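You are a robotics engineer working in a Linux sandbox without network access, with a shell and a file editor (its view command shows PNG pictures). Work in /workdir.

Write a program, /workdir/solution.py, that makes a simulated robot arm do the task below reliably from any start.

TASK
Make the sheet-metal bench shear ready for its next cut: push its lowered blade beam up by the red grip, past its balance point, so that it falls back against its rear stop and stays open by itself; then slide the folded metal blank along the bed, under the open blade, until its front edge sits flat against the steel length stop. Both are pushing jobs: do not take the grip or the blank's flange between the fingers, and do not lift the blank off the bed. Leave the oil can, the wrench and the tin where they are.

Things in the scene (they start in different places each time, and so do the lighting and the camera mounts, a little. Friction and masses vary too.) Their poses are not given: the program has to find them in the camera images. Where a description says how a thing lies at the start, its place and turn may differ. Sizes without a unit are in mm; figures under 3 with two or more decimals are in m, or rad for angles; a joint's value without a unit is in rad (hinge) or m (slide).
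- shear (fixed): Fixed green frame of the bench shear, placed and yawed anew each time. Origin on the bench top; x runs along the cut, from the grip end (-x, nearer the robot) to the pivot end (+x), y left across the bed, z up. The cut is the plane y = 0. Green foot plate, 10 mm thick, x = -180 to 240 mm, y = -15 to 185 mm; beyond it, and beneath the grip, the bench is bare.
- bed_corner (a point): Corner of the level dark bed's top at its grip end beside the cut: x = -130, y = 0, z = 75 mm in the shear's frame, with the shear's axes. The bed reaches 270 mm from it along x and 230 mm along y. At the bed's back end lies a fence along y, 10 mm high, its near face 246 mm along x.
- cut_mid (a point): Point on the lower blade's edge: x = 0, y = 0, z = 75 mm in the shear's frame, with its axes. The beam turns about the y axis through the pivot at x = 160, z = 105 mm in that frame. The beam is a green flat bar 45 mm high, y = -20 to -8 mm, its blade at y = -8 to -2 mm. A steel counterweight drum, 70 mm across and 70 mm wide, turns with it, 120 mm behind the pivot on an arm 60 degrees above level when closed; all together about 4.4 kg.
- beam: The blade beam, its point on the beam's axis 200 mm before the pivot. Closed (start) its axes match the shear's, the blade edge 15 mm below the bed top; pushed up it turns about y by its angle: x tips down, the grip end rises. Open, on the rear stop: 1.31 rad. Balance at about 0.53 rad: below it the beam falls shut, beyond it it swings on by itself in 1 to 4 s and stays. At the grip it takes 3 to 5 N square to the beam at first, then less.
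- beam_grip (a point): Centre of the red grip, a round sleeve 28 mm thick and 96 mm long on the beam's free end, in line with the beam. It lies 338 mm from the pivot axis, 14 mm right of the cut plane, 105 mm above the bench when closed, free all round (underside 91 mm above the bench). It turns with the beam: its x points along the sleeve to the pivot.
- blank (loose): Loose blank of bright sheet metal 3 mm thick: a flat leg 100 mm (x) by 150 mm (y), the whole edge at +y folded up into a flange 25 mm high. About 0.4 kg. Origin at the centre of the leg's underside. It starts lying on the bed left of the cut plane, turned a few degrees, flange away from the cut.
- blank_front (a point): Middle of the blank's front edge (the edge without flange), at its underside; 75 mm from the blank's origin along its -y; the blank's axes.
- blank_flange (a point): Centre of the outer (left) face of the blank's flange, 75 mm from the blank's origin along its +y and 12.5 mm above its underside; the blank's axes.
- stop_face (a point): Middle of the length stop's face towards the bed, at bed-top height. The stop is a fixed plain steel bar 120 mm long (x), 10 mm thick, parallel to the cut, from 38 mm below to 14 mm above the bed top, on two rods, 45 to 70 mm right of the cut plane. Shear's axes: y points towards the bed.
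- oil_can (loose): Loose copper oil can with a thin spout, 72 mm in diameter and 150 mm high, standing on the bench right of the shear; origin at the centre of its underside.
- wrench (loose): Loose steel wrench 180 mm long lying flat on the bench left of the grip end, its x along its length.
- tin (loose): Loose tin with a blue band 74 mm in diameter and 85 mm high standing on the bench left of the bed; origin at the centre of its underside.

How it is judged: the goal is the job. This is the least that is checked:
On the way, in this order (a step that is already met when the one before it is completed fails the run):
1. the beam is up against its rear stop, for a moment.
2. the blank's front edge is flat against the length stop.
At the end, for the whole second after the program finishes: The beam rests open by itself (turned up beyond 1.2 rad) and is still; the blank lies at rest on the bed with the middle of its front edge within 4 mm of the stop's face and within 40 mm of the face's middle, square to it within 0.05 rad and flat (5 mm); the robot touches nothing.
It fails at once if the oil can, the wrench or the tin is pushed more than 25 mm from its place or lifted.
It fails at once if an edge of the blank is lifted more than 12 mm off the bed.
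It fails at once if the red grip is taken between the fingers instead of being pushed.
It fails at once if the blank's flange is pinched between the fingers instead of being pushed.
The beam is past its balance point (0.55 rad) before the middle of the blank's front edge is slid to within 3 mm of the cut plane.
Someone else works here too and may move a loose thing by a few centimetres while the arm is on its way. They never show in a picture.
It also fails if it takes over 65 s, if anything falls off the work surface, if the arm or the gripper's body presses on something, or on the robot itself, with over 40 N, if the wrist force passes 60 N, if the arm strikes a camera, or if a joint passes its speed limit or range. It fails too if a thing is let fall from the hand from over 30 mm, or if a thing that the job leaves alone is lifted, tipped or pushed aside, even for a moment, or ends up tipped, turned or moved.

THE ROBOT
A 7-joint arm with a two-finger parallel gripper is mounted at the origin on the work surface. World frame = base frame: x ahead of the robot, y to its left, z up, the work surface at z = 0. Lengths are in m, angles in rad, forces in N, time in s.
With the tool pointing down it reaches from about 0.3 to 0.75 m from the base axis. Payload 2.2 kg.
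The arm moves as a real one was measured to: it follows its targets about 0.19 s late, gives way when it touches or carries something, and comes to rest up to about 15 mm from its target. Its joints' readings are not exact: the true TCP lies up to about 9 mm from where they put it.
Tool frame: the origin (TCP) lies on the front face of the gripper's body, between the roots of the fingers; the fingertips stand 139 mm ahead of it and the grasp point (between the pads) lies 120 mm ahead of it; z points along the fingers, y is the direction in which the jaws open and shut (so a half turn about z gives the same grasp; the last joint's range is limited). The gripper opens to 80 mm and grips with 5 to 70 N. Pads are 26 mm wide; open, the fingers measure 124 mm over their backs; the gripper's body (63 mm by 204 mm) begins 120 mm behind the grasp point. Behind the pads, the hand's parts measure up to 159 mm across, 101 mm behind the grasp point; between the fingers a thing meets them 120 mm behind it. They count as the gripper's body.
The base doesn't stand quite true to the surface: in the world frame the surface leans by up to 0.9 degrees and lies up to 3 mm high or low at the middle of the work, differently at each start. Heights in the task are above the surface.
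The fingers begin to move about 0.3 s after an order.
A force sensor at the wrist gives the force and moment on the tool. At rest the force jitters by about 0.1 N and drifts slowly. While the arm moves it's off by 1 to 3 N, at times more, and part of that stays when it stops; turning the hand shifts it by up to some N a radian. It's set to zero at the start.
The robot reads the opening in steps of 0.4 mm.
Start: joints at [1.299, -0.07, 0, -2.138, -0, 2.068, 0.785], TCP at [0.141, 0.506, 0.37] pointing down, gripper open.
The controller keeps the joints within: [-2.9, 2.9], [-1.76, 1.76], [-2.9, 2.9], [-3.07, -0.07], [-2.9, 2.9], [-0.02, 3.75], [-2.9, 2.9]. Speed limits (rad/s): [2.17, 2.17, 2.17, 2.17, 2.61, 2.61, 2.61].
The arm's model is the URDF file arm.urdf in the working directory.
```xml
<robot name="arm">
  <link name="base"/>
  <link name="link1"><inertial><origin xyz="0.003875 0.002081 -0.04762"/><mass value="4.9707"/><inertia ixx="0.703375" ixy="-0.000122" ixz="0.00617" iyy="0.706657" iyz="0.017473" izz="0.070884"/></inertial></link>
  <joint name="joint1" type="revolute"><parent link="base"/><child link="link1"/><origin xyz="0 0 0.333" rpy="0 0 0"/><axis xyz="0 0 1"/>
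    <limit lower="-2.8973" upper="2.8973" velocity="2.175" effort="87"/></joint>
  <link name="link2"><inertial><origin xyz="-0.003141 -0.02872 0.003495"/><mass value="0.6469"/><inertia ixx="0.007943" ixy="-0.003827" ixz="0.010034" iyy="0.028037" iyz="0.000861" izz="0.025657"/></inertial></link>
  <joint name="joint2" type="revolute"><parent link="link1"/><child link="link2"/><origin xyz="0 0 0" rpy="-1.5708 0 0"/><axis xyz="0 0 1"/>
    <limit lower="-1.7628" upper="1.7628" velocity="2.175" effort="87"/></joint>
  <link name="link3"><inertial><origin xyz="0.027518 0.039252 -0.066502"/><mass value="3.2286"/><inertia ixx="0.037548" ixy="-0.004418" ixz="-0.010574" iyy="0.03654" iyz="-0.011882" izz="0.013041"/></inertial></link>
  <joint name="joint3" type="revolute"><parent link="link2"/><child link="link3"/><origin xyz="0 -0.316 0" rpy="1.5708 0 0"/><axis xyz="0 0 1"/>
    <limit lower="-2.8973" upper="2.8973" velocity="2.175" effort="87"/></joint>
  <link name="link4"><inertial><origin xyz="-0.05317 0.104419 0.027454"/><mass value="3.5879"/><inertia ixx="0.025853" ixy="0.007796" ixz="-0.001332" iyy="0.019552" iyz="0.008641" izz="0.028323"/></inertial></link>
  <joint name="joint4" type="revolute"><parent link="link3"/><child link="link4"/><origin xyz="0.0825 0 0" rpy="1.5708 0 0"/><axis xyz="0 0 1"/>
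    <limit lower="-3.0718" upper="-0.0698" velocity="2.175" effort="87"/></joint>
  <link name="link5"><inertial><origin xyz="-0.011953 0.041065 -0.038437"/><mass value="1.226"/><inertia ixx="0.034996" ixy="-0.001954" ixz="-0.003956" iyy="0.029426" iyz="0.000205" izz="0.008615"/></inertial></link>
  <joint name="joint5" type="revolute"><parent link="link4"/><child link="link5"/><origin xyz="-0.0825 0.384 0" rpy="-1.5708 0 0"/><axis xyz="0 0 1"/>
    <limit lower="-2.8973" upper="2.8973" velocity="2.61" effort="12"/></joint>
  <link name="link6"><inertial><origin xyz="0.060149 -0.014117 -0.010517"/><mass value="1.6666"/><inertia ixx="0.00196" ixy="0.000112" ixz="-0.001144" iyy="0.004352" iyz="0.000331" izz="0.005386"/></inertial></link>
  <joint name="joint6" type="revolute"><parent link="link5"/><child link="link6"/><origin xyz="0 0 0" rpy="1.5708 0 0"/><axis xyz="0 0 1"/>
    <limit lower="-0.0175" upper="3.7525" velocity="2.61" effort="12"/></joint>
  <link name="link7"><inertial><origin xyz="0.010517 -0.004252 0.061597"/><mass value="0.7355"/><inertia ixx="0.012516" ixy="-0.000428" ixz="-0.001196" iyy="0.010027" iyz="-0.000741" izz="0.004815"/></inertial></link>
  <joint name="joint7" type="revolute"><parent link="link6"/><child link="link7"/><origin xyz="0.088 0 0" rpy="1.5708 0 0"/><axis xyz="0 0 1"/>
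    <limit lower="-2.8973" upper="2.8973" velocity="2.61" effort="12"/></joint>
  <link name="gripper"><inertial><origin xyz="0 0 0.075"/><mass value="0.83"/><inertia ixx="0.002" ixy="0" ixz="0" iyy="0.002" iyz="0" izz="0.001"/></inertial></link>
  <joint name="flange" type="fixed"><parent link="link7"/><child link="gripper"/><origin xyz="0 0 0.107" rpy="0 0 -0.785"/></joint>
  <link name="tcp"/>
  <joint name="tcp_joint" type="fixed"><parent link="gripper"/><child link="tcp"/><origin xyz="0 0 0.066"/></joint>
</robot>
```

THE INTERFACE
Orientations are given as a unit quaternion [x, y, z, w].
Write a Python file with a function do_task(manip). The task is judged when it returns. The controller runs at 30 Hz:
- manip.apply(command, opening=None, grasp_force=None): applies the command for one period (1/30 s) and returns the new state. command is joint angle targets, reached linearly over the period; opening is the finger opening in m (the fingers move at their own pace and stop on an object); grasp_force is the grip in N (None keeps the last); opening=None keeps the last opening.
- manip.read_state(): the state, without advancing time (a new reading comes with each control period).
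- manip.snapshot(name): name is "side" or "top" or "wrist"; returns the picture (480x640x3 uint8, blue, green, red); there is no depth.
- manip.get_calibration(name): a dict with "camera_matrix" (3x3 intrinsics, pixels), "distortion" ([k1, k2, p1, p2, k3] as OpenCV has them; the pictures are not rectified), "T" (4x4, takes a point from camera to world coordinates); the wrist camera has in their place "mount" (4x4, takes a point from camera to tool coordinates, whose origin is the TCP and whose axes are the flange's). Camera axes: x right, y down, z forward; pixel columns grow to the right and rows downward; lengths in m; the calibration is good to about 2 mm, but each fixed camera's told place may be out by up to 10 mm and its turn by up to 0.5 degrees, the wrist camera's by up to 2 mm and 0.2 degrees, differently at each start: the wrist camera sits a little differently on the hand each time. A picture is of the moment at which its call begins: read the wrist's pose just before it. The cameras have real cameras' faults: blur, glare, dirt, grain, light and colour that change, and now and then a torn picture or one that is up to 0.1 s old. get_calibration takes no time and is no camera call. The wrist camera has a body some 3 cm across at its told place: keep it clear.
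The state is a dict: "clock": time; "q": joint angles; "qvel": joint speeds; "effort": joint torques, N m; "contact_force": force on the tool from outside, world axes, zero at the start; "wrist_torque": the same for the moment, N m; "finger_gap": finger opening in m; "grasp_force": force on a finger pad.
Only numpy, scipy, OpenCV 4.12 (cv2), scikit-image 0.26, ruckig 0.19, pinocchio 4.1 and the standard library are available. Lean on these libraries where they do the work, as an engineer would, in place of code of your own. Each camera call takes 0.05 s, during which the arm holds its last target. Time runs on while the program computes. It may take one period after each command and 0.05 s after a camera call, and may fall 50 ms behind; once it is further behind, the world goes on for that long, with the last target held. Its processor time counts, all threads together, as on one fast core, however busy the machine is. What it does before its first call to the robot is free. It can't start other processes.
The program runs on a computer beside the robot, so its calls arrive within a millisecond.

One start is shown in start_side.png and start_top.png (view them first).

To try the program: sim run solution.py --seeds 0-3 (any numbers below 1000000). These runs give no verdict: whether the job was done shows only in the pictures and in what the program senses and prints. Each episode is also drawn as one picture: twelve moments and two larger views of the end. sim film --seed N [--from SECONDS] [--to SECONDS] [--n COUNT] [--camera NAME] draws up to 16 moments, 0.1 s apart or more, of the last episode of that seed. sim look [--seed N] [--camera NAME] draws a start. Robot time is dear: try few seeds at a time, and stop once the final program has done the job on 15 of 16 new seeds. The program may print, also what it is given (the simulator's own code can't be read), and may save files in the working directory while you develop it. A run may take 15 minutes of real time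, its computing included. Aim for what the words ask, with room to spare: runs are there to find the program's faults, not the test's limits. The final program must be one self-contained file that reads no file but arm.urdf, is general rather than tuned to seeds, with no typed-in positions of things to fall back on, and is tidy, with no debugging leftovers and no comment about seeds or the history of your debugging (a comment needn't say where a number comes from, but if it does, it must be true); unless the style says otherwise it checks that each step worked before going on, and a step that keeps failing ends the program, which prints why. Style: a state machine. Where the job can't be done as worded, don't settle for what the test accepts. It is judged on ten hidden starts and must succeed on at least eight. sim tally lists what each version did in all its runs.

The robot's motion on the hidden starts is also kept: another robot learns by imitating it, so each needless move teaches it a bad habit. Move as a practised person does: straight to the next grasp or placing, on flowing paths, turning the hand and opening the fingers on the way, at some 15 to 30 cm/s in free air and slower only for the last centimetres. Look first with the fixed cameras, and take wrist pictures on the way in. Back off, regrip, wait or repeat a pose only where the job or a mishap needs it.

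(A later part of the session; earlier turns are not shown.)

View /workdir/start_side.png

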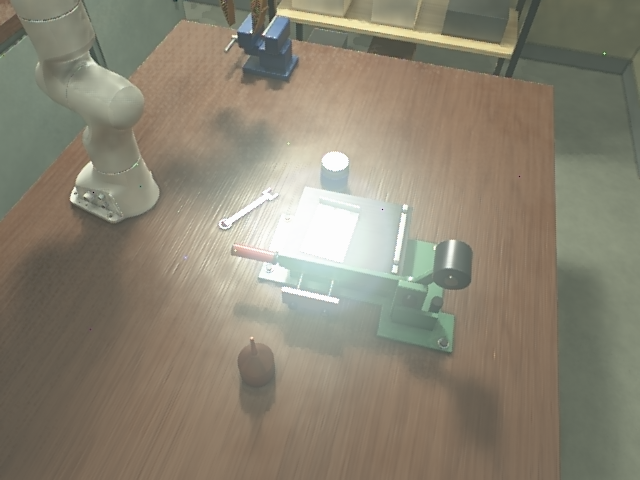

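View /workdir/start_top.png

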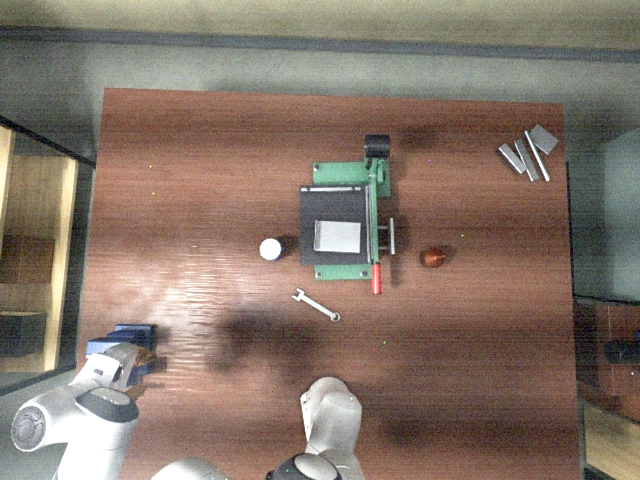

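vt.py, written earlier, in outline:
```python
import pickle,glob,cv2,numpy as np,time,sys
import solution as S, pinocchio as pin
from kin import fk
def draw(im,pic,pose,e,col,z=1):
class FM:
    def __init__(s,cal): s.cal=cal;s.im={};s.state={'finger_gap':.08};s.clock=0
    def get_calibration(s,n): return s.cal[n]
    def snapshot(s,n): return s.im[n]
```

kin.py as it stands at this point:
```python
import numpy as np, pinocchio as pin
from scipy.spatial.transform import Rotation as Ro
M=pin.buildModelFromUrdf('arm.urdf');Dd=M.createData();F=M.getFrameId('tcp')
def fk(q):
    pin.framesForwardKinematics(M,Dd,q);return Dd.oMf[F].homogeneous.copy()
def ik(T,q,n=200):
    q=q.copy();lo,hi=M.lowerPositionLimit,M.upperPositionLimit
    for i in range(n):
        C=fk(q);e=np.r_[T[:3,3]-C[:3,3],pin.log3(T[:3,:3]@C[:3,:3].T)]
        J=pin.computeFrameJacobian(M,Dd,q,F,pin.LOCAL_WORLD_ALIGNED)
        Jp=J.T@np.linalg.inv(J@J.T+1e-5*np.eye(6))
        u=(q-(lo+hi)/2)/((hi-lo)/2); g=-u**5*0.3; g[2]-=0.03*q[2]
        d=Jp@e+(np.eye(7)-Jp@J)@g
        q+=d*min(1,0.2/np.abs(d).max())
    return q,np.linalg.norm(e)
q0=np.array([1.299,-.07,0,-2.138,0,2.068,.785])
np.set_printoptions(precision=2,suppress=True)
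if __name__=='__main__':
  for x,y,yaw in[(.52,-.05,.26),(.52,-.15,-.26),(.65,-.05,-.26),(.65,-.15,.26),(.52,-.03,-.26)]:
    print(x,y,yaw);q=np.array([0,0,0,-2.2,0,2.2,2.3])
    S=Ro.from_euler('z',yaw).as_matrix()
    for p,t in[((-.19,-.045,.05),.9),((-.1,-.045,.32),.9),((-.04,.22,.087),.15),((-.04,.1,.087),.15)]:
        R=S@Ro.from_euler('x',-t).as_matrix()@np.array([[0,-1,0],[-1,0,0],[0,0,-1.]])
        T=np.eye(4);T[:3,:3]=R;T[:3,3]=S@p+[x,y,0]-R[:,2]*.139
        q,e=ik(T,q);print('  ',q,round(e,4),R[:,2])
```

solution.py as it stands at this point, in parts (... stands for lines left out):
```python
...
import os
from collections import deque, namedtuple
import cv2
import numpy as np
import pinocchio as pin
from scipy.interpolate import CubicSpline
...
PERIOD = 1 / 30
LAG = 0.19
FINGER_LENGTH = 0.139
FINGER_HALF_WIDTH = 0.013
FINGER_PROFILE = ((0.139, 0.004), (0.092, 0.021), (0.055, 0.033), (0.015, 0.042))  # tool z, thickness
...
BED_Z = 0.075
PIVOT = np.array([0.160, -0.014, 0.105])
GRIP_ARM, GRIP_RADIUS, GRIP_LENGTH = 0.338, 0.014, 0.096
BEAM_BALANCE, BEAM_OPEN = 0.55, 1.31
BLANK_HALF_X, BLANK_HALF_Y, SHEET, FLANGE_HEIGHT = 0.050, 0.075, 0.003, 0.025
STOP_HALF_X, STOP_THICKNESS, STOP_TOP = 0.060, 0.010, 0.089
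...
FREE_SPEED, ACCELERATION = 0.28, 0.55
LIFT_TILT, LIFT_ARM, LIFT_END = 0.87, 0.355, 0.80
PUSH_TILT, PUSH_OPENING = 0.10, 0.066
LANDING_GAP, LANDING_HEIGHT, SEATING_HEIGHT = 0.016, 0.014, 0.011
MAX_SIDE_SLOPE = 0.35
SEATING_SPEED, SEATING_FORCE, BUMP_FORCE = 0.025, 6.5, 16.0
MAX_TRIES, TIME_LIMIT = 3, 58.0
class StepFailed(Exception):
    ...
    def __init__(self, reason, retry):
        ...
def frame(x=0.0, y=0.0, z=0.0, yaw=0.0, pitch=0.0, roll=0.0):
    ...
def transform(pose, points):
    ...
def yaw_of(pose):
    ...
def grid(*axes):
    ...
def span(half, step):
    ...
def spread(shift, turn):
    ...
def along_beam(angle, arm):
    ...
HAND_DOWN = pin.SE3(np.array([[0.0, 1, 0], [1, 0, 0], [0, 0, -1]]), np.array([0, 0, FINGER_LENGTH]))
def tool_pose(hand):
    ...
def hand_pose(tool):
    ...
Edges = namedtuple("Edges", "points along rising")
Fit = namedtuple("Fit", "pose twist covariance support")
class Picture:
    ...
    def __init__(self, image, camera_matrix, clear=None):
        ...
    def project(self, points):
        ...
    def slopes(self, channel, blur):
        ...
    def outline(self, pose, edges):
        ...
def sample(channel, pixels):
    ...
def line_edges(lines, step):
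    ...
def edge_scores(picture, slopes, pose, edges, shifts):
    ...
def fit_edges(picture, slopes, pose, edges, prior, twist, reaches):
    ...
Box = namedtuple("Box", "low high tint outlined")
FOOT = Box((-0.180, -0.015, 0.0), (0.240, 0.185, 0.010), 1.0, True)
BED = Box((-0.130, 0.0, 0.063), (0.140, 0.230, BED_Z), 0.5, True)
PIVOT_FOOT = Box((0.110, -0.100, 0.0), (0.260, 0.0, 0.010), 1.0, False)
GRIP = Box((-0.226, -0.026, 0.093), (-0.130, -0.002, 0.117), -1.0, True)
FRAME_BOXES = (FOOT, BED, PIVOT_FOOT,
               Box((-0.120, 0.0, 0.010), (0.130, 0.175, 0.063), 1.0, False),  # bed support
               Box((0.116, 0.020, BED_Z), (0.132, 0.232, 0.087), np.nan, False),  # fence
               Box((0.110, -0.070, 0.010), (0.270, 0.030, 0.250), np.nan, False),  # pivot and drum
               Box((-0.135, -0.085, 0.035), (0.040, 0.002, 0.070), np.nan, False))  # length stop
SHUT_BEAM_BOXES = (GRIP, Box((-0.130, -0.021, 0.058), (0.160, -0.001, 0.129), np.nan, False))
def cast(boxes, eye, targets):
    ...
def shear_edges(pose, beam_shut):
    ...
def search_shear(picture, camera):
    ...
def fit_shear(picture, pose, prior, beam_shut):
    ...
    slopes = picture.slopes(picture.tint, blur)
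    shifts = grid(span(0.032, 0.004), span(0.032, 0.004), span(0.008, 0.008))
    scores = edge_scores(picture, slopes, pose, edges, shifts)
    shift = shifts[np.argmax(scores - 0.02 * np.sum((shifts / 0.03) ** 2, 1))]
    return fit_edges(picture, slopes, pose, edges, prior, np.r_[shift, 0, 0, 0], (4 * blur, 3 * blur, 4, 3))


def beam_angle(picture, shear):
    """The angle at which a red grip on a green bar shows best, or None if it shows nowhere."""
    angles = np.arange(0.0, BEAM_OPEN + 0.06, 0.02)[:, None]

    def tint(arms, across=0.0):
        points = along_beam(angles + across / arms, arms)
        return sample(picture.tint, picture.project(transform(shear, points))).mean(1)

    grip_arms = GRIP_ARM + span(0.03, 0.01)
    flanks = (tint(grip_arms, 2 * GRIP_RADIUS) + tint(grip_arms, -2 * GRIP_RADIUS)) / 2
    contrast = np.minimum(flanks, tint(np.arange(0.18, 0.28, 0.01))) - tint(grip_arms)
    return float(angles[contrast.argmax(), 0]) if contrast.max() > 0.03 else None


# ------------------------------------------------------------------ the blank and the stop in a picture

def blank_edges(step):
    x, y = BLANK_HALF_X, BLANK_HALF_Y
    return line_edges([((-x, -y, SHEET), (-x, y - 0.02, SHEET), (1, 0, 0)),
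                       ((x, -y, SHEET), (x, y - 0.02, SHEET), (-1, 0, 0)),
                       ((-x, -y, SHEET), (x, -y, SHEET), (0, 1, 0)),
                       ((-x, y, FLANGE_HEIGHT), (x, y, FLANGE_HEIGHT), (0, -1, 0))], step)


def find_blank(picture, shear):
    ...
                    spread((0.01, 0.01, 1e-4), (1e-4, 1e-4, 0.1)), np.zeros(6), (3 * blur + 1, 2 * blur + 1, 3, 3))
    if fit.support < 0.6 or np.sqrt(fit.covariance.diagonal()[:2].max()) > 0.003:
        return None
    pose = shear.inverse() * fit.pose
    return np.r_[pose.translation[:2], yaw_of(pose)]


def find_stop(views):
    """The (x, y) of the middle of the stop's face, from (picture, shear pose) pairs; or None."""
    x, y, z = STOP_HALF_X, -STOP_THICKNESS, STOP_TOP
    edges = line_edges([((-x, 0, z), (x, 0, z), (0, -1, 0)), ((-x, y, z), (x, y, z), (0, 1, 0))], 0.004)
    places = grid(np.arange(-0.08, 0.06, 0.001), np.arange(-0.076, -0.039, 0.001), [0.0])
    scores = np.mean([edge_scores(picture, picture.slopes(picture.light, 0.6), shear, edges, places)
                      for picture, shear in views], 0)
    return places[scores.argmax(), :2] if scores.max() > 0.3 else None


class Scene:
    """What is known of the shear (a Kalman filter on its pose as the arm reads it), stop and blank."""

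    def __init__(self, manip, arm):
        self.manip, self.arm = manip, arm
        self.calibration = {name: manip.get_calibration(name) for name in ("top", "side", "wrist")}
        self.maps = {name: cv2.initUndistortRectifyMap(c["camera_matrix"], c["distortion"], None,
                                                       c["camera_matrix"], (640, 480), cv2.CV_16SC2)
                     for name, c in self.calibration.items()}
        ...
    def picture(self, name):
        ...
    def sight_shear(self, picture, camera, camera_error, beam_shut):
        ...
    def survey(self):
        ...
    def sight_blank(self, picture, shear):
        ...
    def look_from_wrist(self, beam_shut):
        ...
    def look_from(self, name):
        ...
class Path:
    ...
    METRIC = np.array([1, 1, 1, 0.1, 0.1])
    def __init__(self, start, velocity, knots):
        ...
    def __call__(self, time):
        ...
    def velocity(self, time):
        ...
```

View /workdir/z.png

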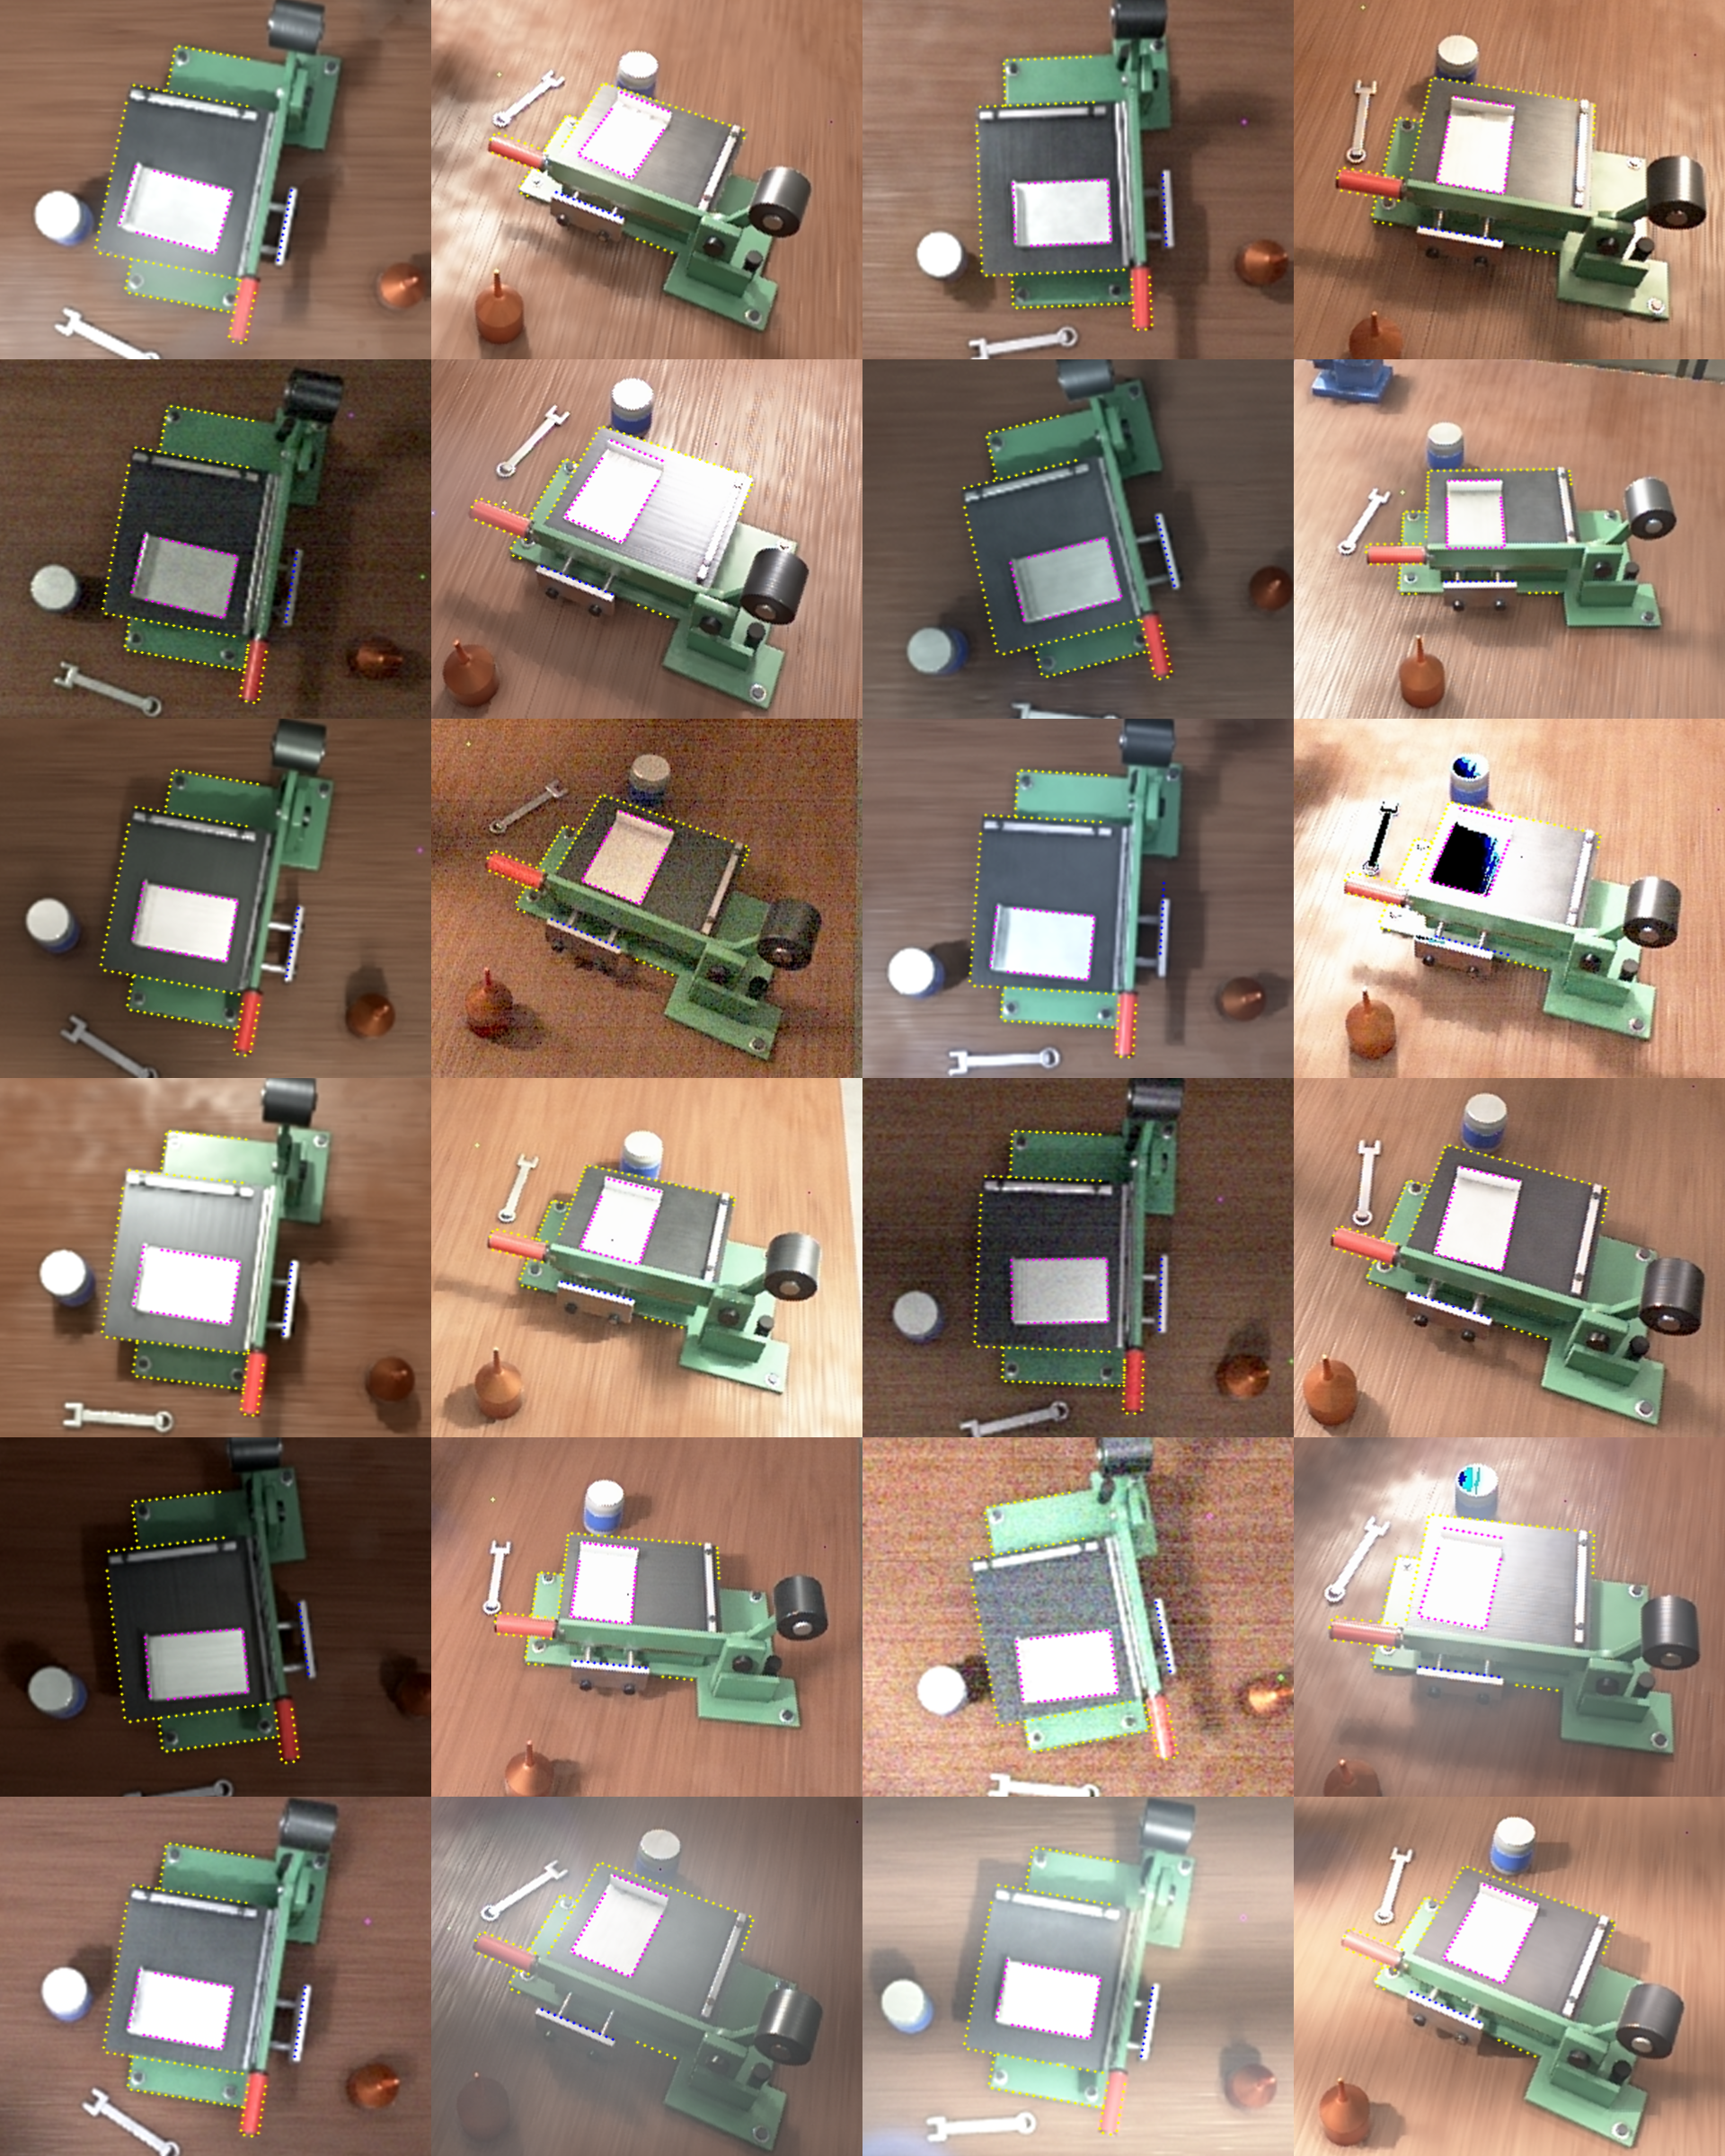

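```bash
cd /workdir; python - <<'E'
s=open('solution.py').read()
a=s.index('def beam_angle');b=s.index('# ------------------------------------------------------------------ the blank and')
s=s[:a]+'''def beam_angle(picture, shear):
    """The angle at which a red grip on a green bar shows best, or None if it shows nowhere."""
    angles = np.arange(0.0, BEAM_OPEN + 0.06, 0.02)[:, None]
    eye = shear.inverse().translation

    def greener_than_flanks(arms, flank):
        points = along_beam(angles, arms)
        across = np.cross(points - PIVOT, points - eye)
        across *= flank / np.linalg.norm(across, axis=2, keepdims=True)
        left, middle, right = (sample(picture.tint, picture.project(transform(shear, points + side * across)))
                               for side in (-1, 0, 1))
        return np.tanh(np.array([middle - left, middle - right]) / 0.06).mean(2)

    bar = greener_than_flanks(np.arange(0.12, 0.27, 0.01), 0.032).mean(0)
    grip = -greener_than_flanks(GRIP_ARM + span(0.036, 0.009), 0.022).max(0)
    scores = bar + grip
    return float(angles[scores.argmax(), 0]) if scores.max() > 0.7 else None


'''+s[b:]
a=s.index('def find_stop');b=s.index('class Scene')
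s=s[:a]+'''def find_stop(views):
    """The (x, y) of the middle of the stop's face in the best of the (picture, shear pose) views, or None."""
    x, y, z = STOP_HALF_X, -STOP_THICKNESS, STOP_TOP
    sides = line_edges([((-x, 0, z), (x, 0, z), (0, -1, 0)), ((-x, y, z), (x, y, z), (0, 1, 0))], 0.004)
    ends = line_edges([((-x, 0, z), (-x, y, z), (1, 0, 0)), ((x, 0, z), (x, y, z), (-1, 0, 0))], 0.001)
    edges = Edges(*np.concatenate([sides, ends], axis=1))
    places = grid(np.arange(-0.08, 0.06, 0.001), np.arange(-0.076, -0.039, 0.001), [0.0])
    scores = np.array([edge_scores(picture, picture.slopes(picture.light, 0.6), shear, edges, places)
                       for picture, shear in views])
    best = scores.max(1)
    return places[scores[best > 0.85 * best.max()].mean(0).argmax(), :2] if best.max() > 0.3 else None


'''+s[b:]
open('solution.py','w').write(s)
E
python vt.py | cut -c1-12,100-250
cat > wt.py <<'E'
from vt import *
class FA(FM):
    def tool_velocity(s): return s.vel
import kin
def replay(f,t_up,mont=True):
    L=pickle.load(open(f,'rb'));m=FA(L['cal']);sc=S.Scene(m,m);out=[]
    m.im={n:im for n,s,im in L['pics'][:2]};sc.survey();print(sc.shear.translation*1000,sc.stop*1000,sc.blank*1000)
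    _ss=sc.sight_shear;last={}
    def ss(p,c,*a):
        last['pic']=p;last['pose']=_ss(p,c,*a);last['cam']=c;return last['pose']
    sc.sight_shear=ss;ref=sc.shear.copy()
    def rel(P):
        D=ref.inverse()*P;return np.r_[S.transform(D,np.array([-.04,.15,.075]))-[-.04,.15,.075],pin.log3(D.rotation)]*1000
    for n,s,im in L['pics'][2:]:
        m.im[n]=im;m.state=s;m.clock=s['clock'];m.tool=pin.SE3(fk(s['q']));fe.log.clear()
        m.vel=pin.computeFrameJacobian(kin.M,kin.Dd,s['q'],kin.F,pin.LOCAL)@s['qvel'];t=time.process_time()
        if n=='wrist':
            shut=s['clock']<t_up
            sc.look_from_wrist(shut);t=time.process_time()-t;P=last['pose']
            print('%.2f %3dms v%3d'%(m.clock,t*1000,np.linalg.norm(m.vel[:3])*1000),np.round(np.array(fe.log)*100),None if P is None else rel(last['cam']*P),'filt',rel(sc.shear),sc.blank*1000 if sc.blank_time==m.clock else '')
            im=cv2.remap(im,*sc.maps[n],1);im[last['pic'].clear<1]//=2
            if P is not None:
                draw(im,last['pic'],P,S.shear_edges(P,shut),(0,255,255))
                if sc.blank_time==m.clock: draw(im,last['pic'],P*S.frame(*sc.blank[:2],.075,sc.blank[2]),S.blank_edges(.01),(255,0,255))
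            out.append(cv2.putText(im,'%.1f'%s['clock'],(5,30),0,1,(0,255,255),2))
        else:
            p=sc.picture(n);b=S.find_blank(p,sc.shear_in[n])
            print('%.2f'%m.clock,n,np.round(np.array(fe.log)*100),S.beam_angle(p,sc.shear_in[n]),None if b is None else b*1000)
    return out
if __name__=='__main__':
    for f in sys.argv[2:]: out=replay(f,float(sys.argv[1]))
    out=[o for o in out];out=[out[int(i)] for i in np.linspace(0,len(out)-1,min(len(out),20))]
    while len(out)%4: out.append(out[0]*0)
    cv2.imwrite('z.png',cv2.resize(np.vstack([np.hstack(out[i*4:i*4+4]) for i in range(len(out)//4)]),None,fx=.75,fy=.75,interpolation=cv2.INTER_AREA))
E
python wt.py 4.6 logs/15678.pkl logs/9077.pkl
```

View /workdir/z.png

```text
0 0.16 [ 96.-37. -50.] [-39. -50.] [-33. -51.] blank [-42.8 117.5 -71.3] [-42.  117.4 -57.4] 0.0
1 0.17 [ 95.p [-41. -59.] [-39. -59.] [-41. -59.] blank [-37.5 100.6   0.9] [-38.  101.3  -1.4] 0.04
2 0.15 [ 96.p [-41. -54.] [-39. -53.] [-41. -55.] blank [-51.5 112.4 -53.9] [-53.1 109.9 -55. ] 0.02
3 0.15 [ 95.-37. -62.] [-38. -60.] [-37. -64.] blank [-43.   98.1  10.8] [-42.   96.7   4.3] 0.0
4 0.18 [ 96.-38. -62.] [-39. -62.] [-37. -63.] blank [-33.7 109.4  -5. ] [-32.7 109.5  -1.2] 0.02
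5 0.16 [ 86.-39. -60.] [-39. -60.] [ 11. -61.] blank [-58.2 119.8 -37.9] None None
6 0.16 [ 91.-40. -51.] [-41. -51.] [-40. -51.] blank [-35.8 105.8 -34.3] [-35.8 110.2 -33.6] 0.0
7 0.15 [ 95.p [-40. -55.] [-39. -55.] [-40. -55.] blank [-38.8 100.6  57.3] [-40.3 101.1  48.2] 0.02
8 0.17 [ 92.. -61.] [-40. -62.] [-39. -61.] blank [-56.2 107.7 -37.5] [-56.8 109.1 -32.1] 0.0
9 0.16 [ 81.p [-39. -48.] [-40. -47.] [-38. -49.] blank [-57.4 108.3 -72.2] None 0.0
10 0.16 [100op [-40. -68.] [-39. -67.] [-40. -68.] blank [-46.1 118.7 -28.1] [-47.8 118.1 -23.3] 0.04
11 0.17 [ 99[-41. -47.] [-40. -47.] [-41. -47.] blank [-31.6 110.7   0.9] [-31.9 111.8   6.4] None
[588.9 144.   -1.2] [-37. -62.] [-42.9  98.    9.5]
0.50  36ms v 33 [12.] None filt [-0.  0. -0. -0. -0.  0.] 
0.92  30ms v134 [55.] [15.1 -6.8  4.8 -5.1  3.4  2.4] filt [12.6 -2.4  3.8  0.8  0.8 -1.6] 
1.33  28ms v166 [64.] [ 17.2 -11.2   0.1   5.5   1.1   3.6] filt [15.7 -8.4  0.1  9.5 -0.5  0.6] 
1.75  32ms v166 [60.] [ 17.3 -12.3   0.9   9.8   1.7   3.8] filt [ 16.4 -10.2   0.9  13.    0.8   1.8] 
2.17  31ms v149 [62.] [ 16.4 -12.    2.2  14.4   2.3   4.3] filt [ 16.5 -11.7   2.2  14.6   2.2   4.3] 
2.58  36ms v142 [71.] [ 14.4 -10.9   2.5  14.8   4.    8.2] filt [ 14.6 -10.5   2.9  16.5   3.4   7.4] 
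3.00  33ms v135 [53.] [13.2 -7.2  7.9 28.7  1.6  2.2] filt [14.4 -9.8  3.9 18.6  4.   7.7] 
3.42  34ms v128 [55.] [12.1 -8.9  3.1 19.7  6.5 10. ] filt [12.5 -8.8  3.7 20.1  6.1  9.7] 
3.83  34ms v108 [63.] [10.5 -5.8  4.9 22.4  6.9 11.5] filt [10.9 -7.1  4.1 22.2  6.7 11.3] 
4.25  35ms v 64 [60.] [10.2 -4.2  5.5 22.8  6.2 13.3] filt [10.3 -5.7  5.  23.   6.3 12.8] 
4.67  72ms v 24 [59. 39.] [10.  -4.2  5.7 23.6  6.  14.1] filt [10.1 -4.5  5.6 23.6  6.  13.9] 
5.08  67ms v104 [71. 37.] [ 9.3 -3.7  7.  23.7  5.7 15.4] filt [ 9.5 -3.9  5.9 23.9  5.8 15. ] 
5.50  64ms v152 [90. 77.] [ 9.6 -4.   8.7 23.7  5.5 15.8] filt [ 9.3 -4.   6.2 23.8  5.4 15.8] [-85.7  80.6  15.6]
5.92  66ms v203 [61. 65.] [11.8 -4.1 13.4 23.1  6.1 15.2] filt [ 9.3 -4.1  6.8 23.1  6.6 15. ] [-48.1  61.5  -5.2]
6.33  25ms v170 [26.] None filt [ 9.3 -4.1  6.8 23.1  6.6 15. ] 
6.75  27ms v106 [0.] None filt [ 9.3 -4.1  6.8 23.1  6.6 15. ] 
6.83 top [62.] 0.84 [-41.7 103.3 -18.5]
7.18  29ms v105 [21.] None filt [ 9.3 -4.1  6.8 23.1  6.6 15. ] 
7.27 side [100.] 1.36 [-42.2  95.7  11.1]
7.62  58ms v132 [96. 88.] [14.  -9.9  8.2 16.  -1.7 14.7] filt [13.8 -5.4  7.5 23.8 -0.9 14.7] [-44.7  76.7   8.6]
7.70 top [82.] None [-41.6  97.8 -21.7]
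8.05  50ms v130 [84. 78.] [14.  -9.1  7.9 16.8 -3.9 13.8] filt [14.2 -6.2  6.8 22.7 -3.6 13.8] [-44.9 101.8  10.4]
8.13 side [100.] 1.36 [-42.2  95.9  11.6]
8.45  51ms v124 [98. 73.] [ 13.7 -10.5   7.5  16.4  -3.9  14.3] filt [14.  -8.3  6.3 21.3 -4.  14.2] [-45.1 101.5   5.1]
8.53 top [100.] None [-42.4  98.3   3.8]
8.85  55ms v112 [93. 74.] [ 13.3 -11.3   8.1  16.3  -4.2  13. ] filt [13.6 -9.9  6.6 19.7 -4.3 13.4] [-44.9 102.    5. ]
8.93 side [100.] 1.36 [-42.4  95.4   9.8]
9.28  55ms v 80 [100.  98.] [ 12.9 -11.3   8.2  18.8  -5.1  12.3] filt [ 13.1 -10.9   7.2  19.2  -4.9  12.8] [-45.1 102.9   9.9]
9.37 top [100.] 1.22 [-42.8  98.3   5.9]
9.68  57ms v 38 [100. 100.] [ 12.7 -11.3   7.7  19.   -5.4  12.2] filt [ 12.8 -11.2   7.5  19.1  -5.2  12.5] [-45.2 103.3   6.5]
9.77 side [96.] 1.36 [-42.4  95.3   4.5]
10.08  72ms v  1 [ 96. 100.] [ 13.  -11.3   7.5  19.5  -5.8  12.4] filt [ 12.9 -11.3   7.5  19.4  -5.6  12.5] [-45.7 103.5   5.9]
10.17 top [100.] 1.22 [-42.2  98.2   2.2]
10.52  67ms v  2 [ 96. 100.] [ 13.1 -11.4   7.4  20.1  -6.1  12.5] filt [ 12.9 -11.3   7.4  20.1  -5.9  12.5] [-45.7 103.5   5.5]
10.60 side [96.] 1.36 [-42.6  95.2   8.6]
10.92  57ms v  0 [ 96. 100.] [ 12.9 -11.3   7.4  20.7  -6.2  12.5] filt [ 12.9 -11.3   7.4  20.6  -6.1  12.5] [-45.7 103.4   5.8]
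11.00 top [100.] 1.22 [-42.5  98.2   4.8]
11.32  70ms v  2 [ 96. 100.] [ 12.8 -11.3   7.3  20.8  -6.4  12.5] filt [ 12.9 -11.3   7.3  20.8  -6.4  12.6] [-45.5 103.4   6.7]
11.40 side [100.] 1.36 [-42.5  95.2   8.3]
[ 672.3 -116.5   -0.8] [-41. -59.] [-37.3 100.7   0.3]
0.50  37ms v 54 [0.] None filt [ 0.  0.  0. -0.  0. -0.] 
0.92  34ms v205 [0.] None filt [ 0.  0.  0. -0.  0. -0.] 
1.33  31ms v270 [50.] [16.2  4.1  0.7  2.8 -1.9 -0.4] filt [14.9  5.2  0.4  4.1 -2.  -1.5] 
1.75  30ms v280 [90.] [16.7  2.7  2.7 14.  -1.1 -1.3] filt [16.7  2.5  2.7 13.5 -0.9 -1.1] 
2.17  29ms v244 [87.] [16.2  0.8  2.  15.3  0.9  2.8] filt [15.9  2.   2.2 16.9  0.3  2.2] 
2.58  32ms v231 [64.] [13.4  3.3  5.4 24.3  2.3  1.8] filt [15.4 -0.1  3.6 18.1  2.8  4.1] 
3.00  34ms v189 [87.] [10.9  3.6  2.3 21.9  4.7  8.6] filt [11.3  3.8  3.1 22.7  3.9  7.8] 
3.42  34ms v152 [81.] [ 9.   5.8  2.2 24.2  4.8  9.8] filt [ 9.3  5.8  2.7 24.3  4.5  9.6] 
3.83  35ms v106 [65.] [ 7.5  8.   3.2 26.2  3.6 10.4] filt [ 7.8  7.5  3.2 26.1  3.4 10.3] 
4.25  35ms v 52 [61.] [ 7.   8.7  3.8 26.6  1.6 11.3] filt [ 7.1  8.3  3.8 26.6  1.6 11.2] 
4.67  73ms v  3 [65. 50.] [ 6.6  9.   4.4 26.7 -0.1 12.8] filt [ 6.8  8.9  4.3 26.8 -0.1 12.6] 
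5.08  74ms v 90 [80. 30.] [ 6.4  8.4  4.6 26.6 -1.3 13.4] filt [ 6.5  8.6  4.4 26.7 -1.2 13.3] 
5.50  69ms v165 [65. 84.] [ 6.3  8.1  7.3 26.3 -1.  12.6] filt [ 6.1  8.3  4.6 26.6 -0.9 12.7] [-85.5  79.1   2.1]
5.92  30ms v206 [26.] None filt [ 6.1  8.3  4.6 26.6 -0.9 12.7] 
6.33  31ms v181 [0.] None filt [ 6.1  8.3  4.6 26.6 -0.9 12.7] 
6.75  30ms v 99 [0.] None filt [ 6.1  8.3  4.6 26.6 -0.9 12.7] 
6.83 top [55.] 1.22 None
7.18  36ms v114 [8.] None filt [ 6.1  8.3  4.6 26.6 -0.9 12.7] 
7.27 side [100.] 1.32 [-38.  100.8   0.1]
7.62  66ms v132 [78. 90.] [ 7.9  2.3  4.9 18.3 -9.7 15.2] filt [ 7.6  7.9  4.4 27.7 -8.1 14.4] [-37.8  74.3  -2.8]
7.70 top [51.] None None
8.05  64ms v126 [84. 78.] [  9.3   3.3   7.7  15.9 -18.5  10.7] filt [  9.1   7.6   6.   25.1 -17.4  10.7] [-39.  104.    5.1]
8.13 side [100.] 1.32 [-38.  100.6   0.3]
8.45  64ms v125 [94. 77.] [  9.5   2.    7.3  12.8 -19.9  10.6] filt [  9.7   5.9   5.2  21.8 -19.3  10.4] [-39.5 103.3   0.2]
8.53 top [82.] None [-37.3 100.2   2.7]
8.85  58ms v112 [95. 81.] [  9.5   1.1   7.9  13.2 -21.    9.8] filt [  9.7   3.6   5.5  19.  -20.6   9.9] [-39.8  95.9   2.9]
8.93 side [100.] 1.32 [-37.9 101.    0.5]
9.28  64ms v 78 [91. 82.] [  9.4   0.8   8.   15.6 -21.8  10. ] filt [  9.4   1.4   6.7  16.4 -21.6  10.1] [-40.   99.7  -0.2]
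9.37 top [91.] None [-37.3  98.6   7.6]
9.68  72ms v 40 [ 97. 100.] [  9.1   0.7   7.   15.6 -22.3  10.1] filt [  9.2   1.    6.8  15.8 -22.1  10.3] [-39.9 104.5   0.5]
9.77 side [100.] 1.32 [-37.8 100.3  -2.5]
10.08  61ms v  1 [ 93. 100.] [  9.2   0.8   6.7  16.2 -23.1  10.3] filt [  9.2   0.9   6.7  16.2 -22.8  10.3] [-40.2 104.7   0.9]
10.17 top [100.] None [-37.4 100.2   5.4]
10.52  65ms v  3 [ 89. 100.] [  9.    0.7   6.6  16.5 -23.6  10.4] filt [  9.1   0.8   6.6  16.5 -23.5  10.4] [-40.  104.8   0.8]
10.60 side [100.] 1.32 [-37.9 100.3  -1.8]
10.92  67ms v  1 [ 93. 100.] [  9.    0.7   6.5  16.5 -24.2  10.4] filt [  9.    0.7   6.5  16.5 -24.1  10.5] [-39.9 104.7   0.7]
11.00 top [100.] None [-37.3 100.7   2. ]
11.32  75ms v  1 [ 96. 100.] [  8.8   0.6   6.4  16.5 -24.5  10.6] filt [  8.9   0.7   6.4  16.6 -24.5  10.6] [-39.7 104.7   0.7]
11.40 side [100.] 1.32 [-37.8 100.2  -2.3]
```

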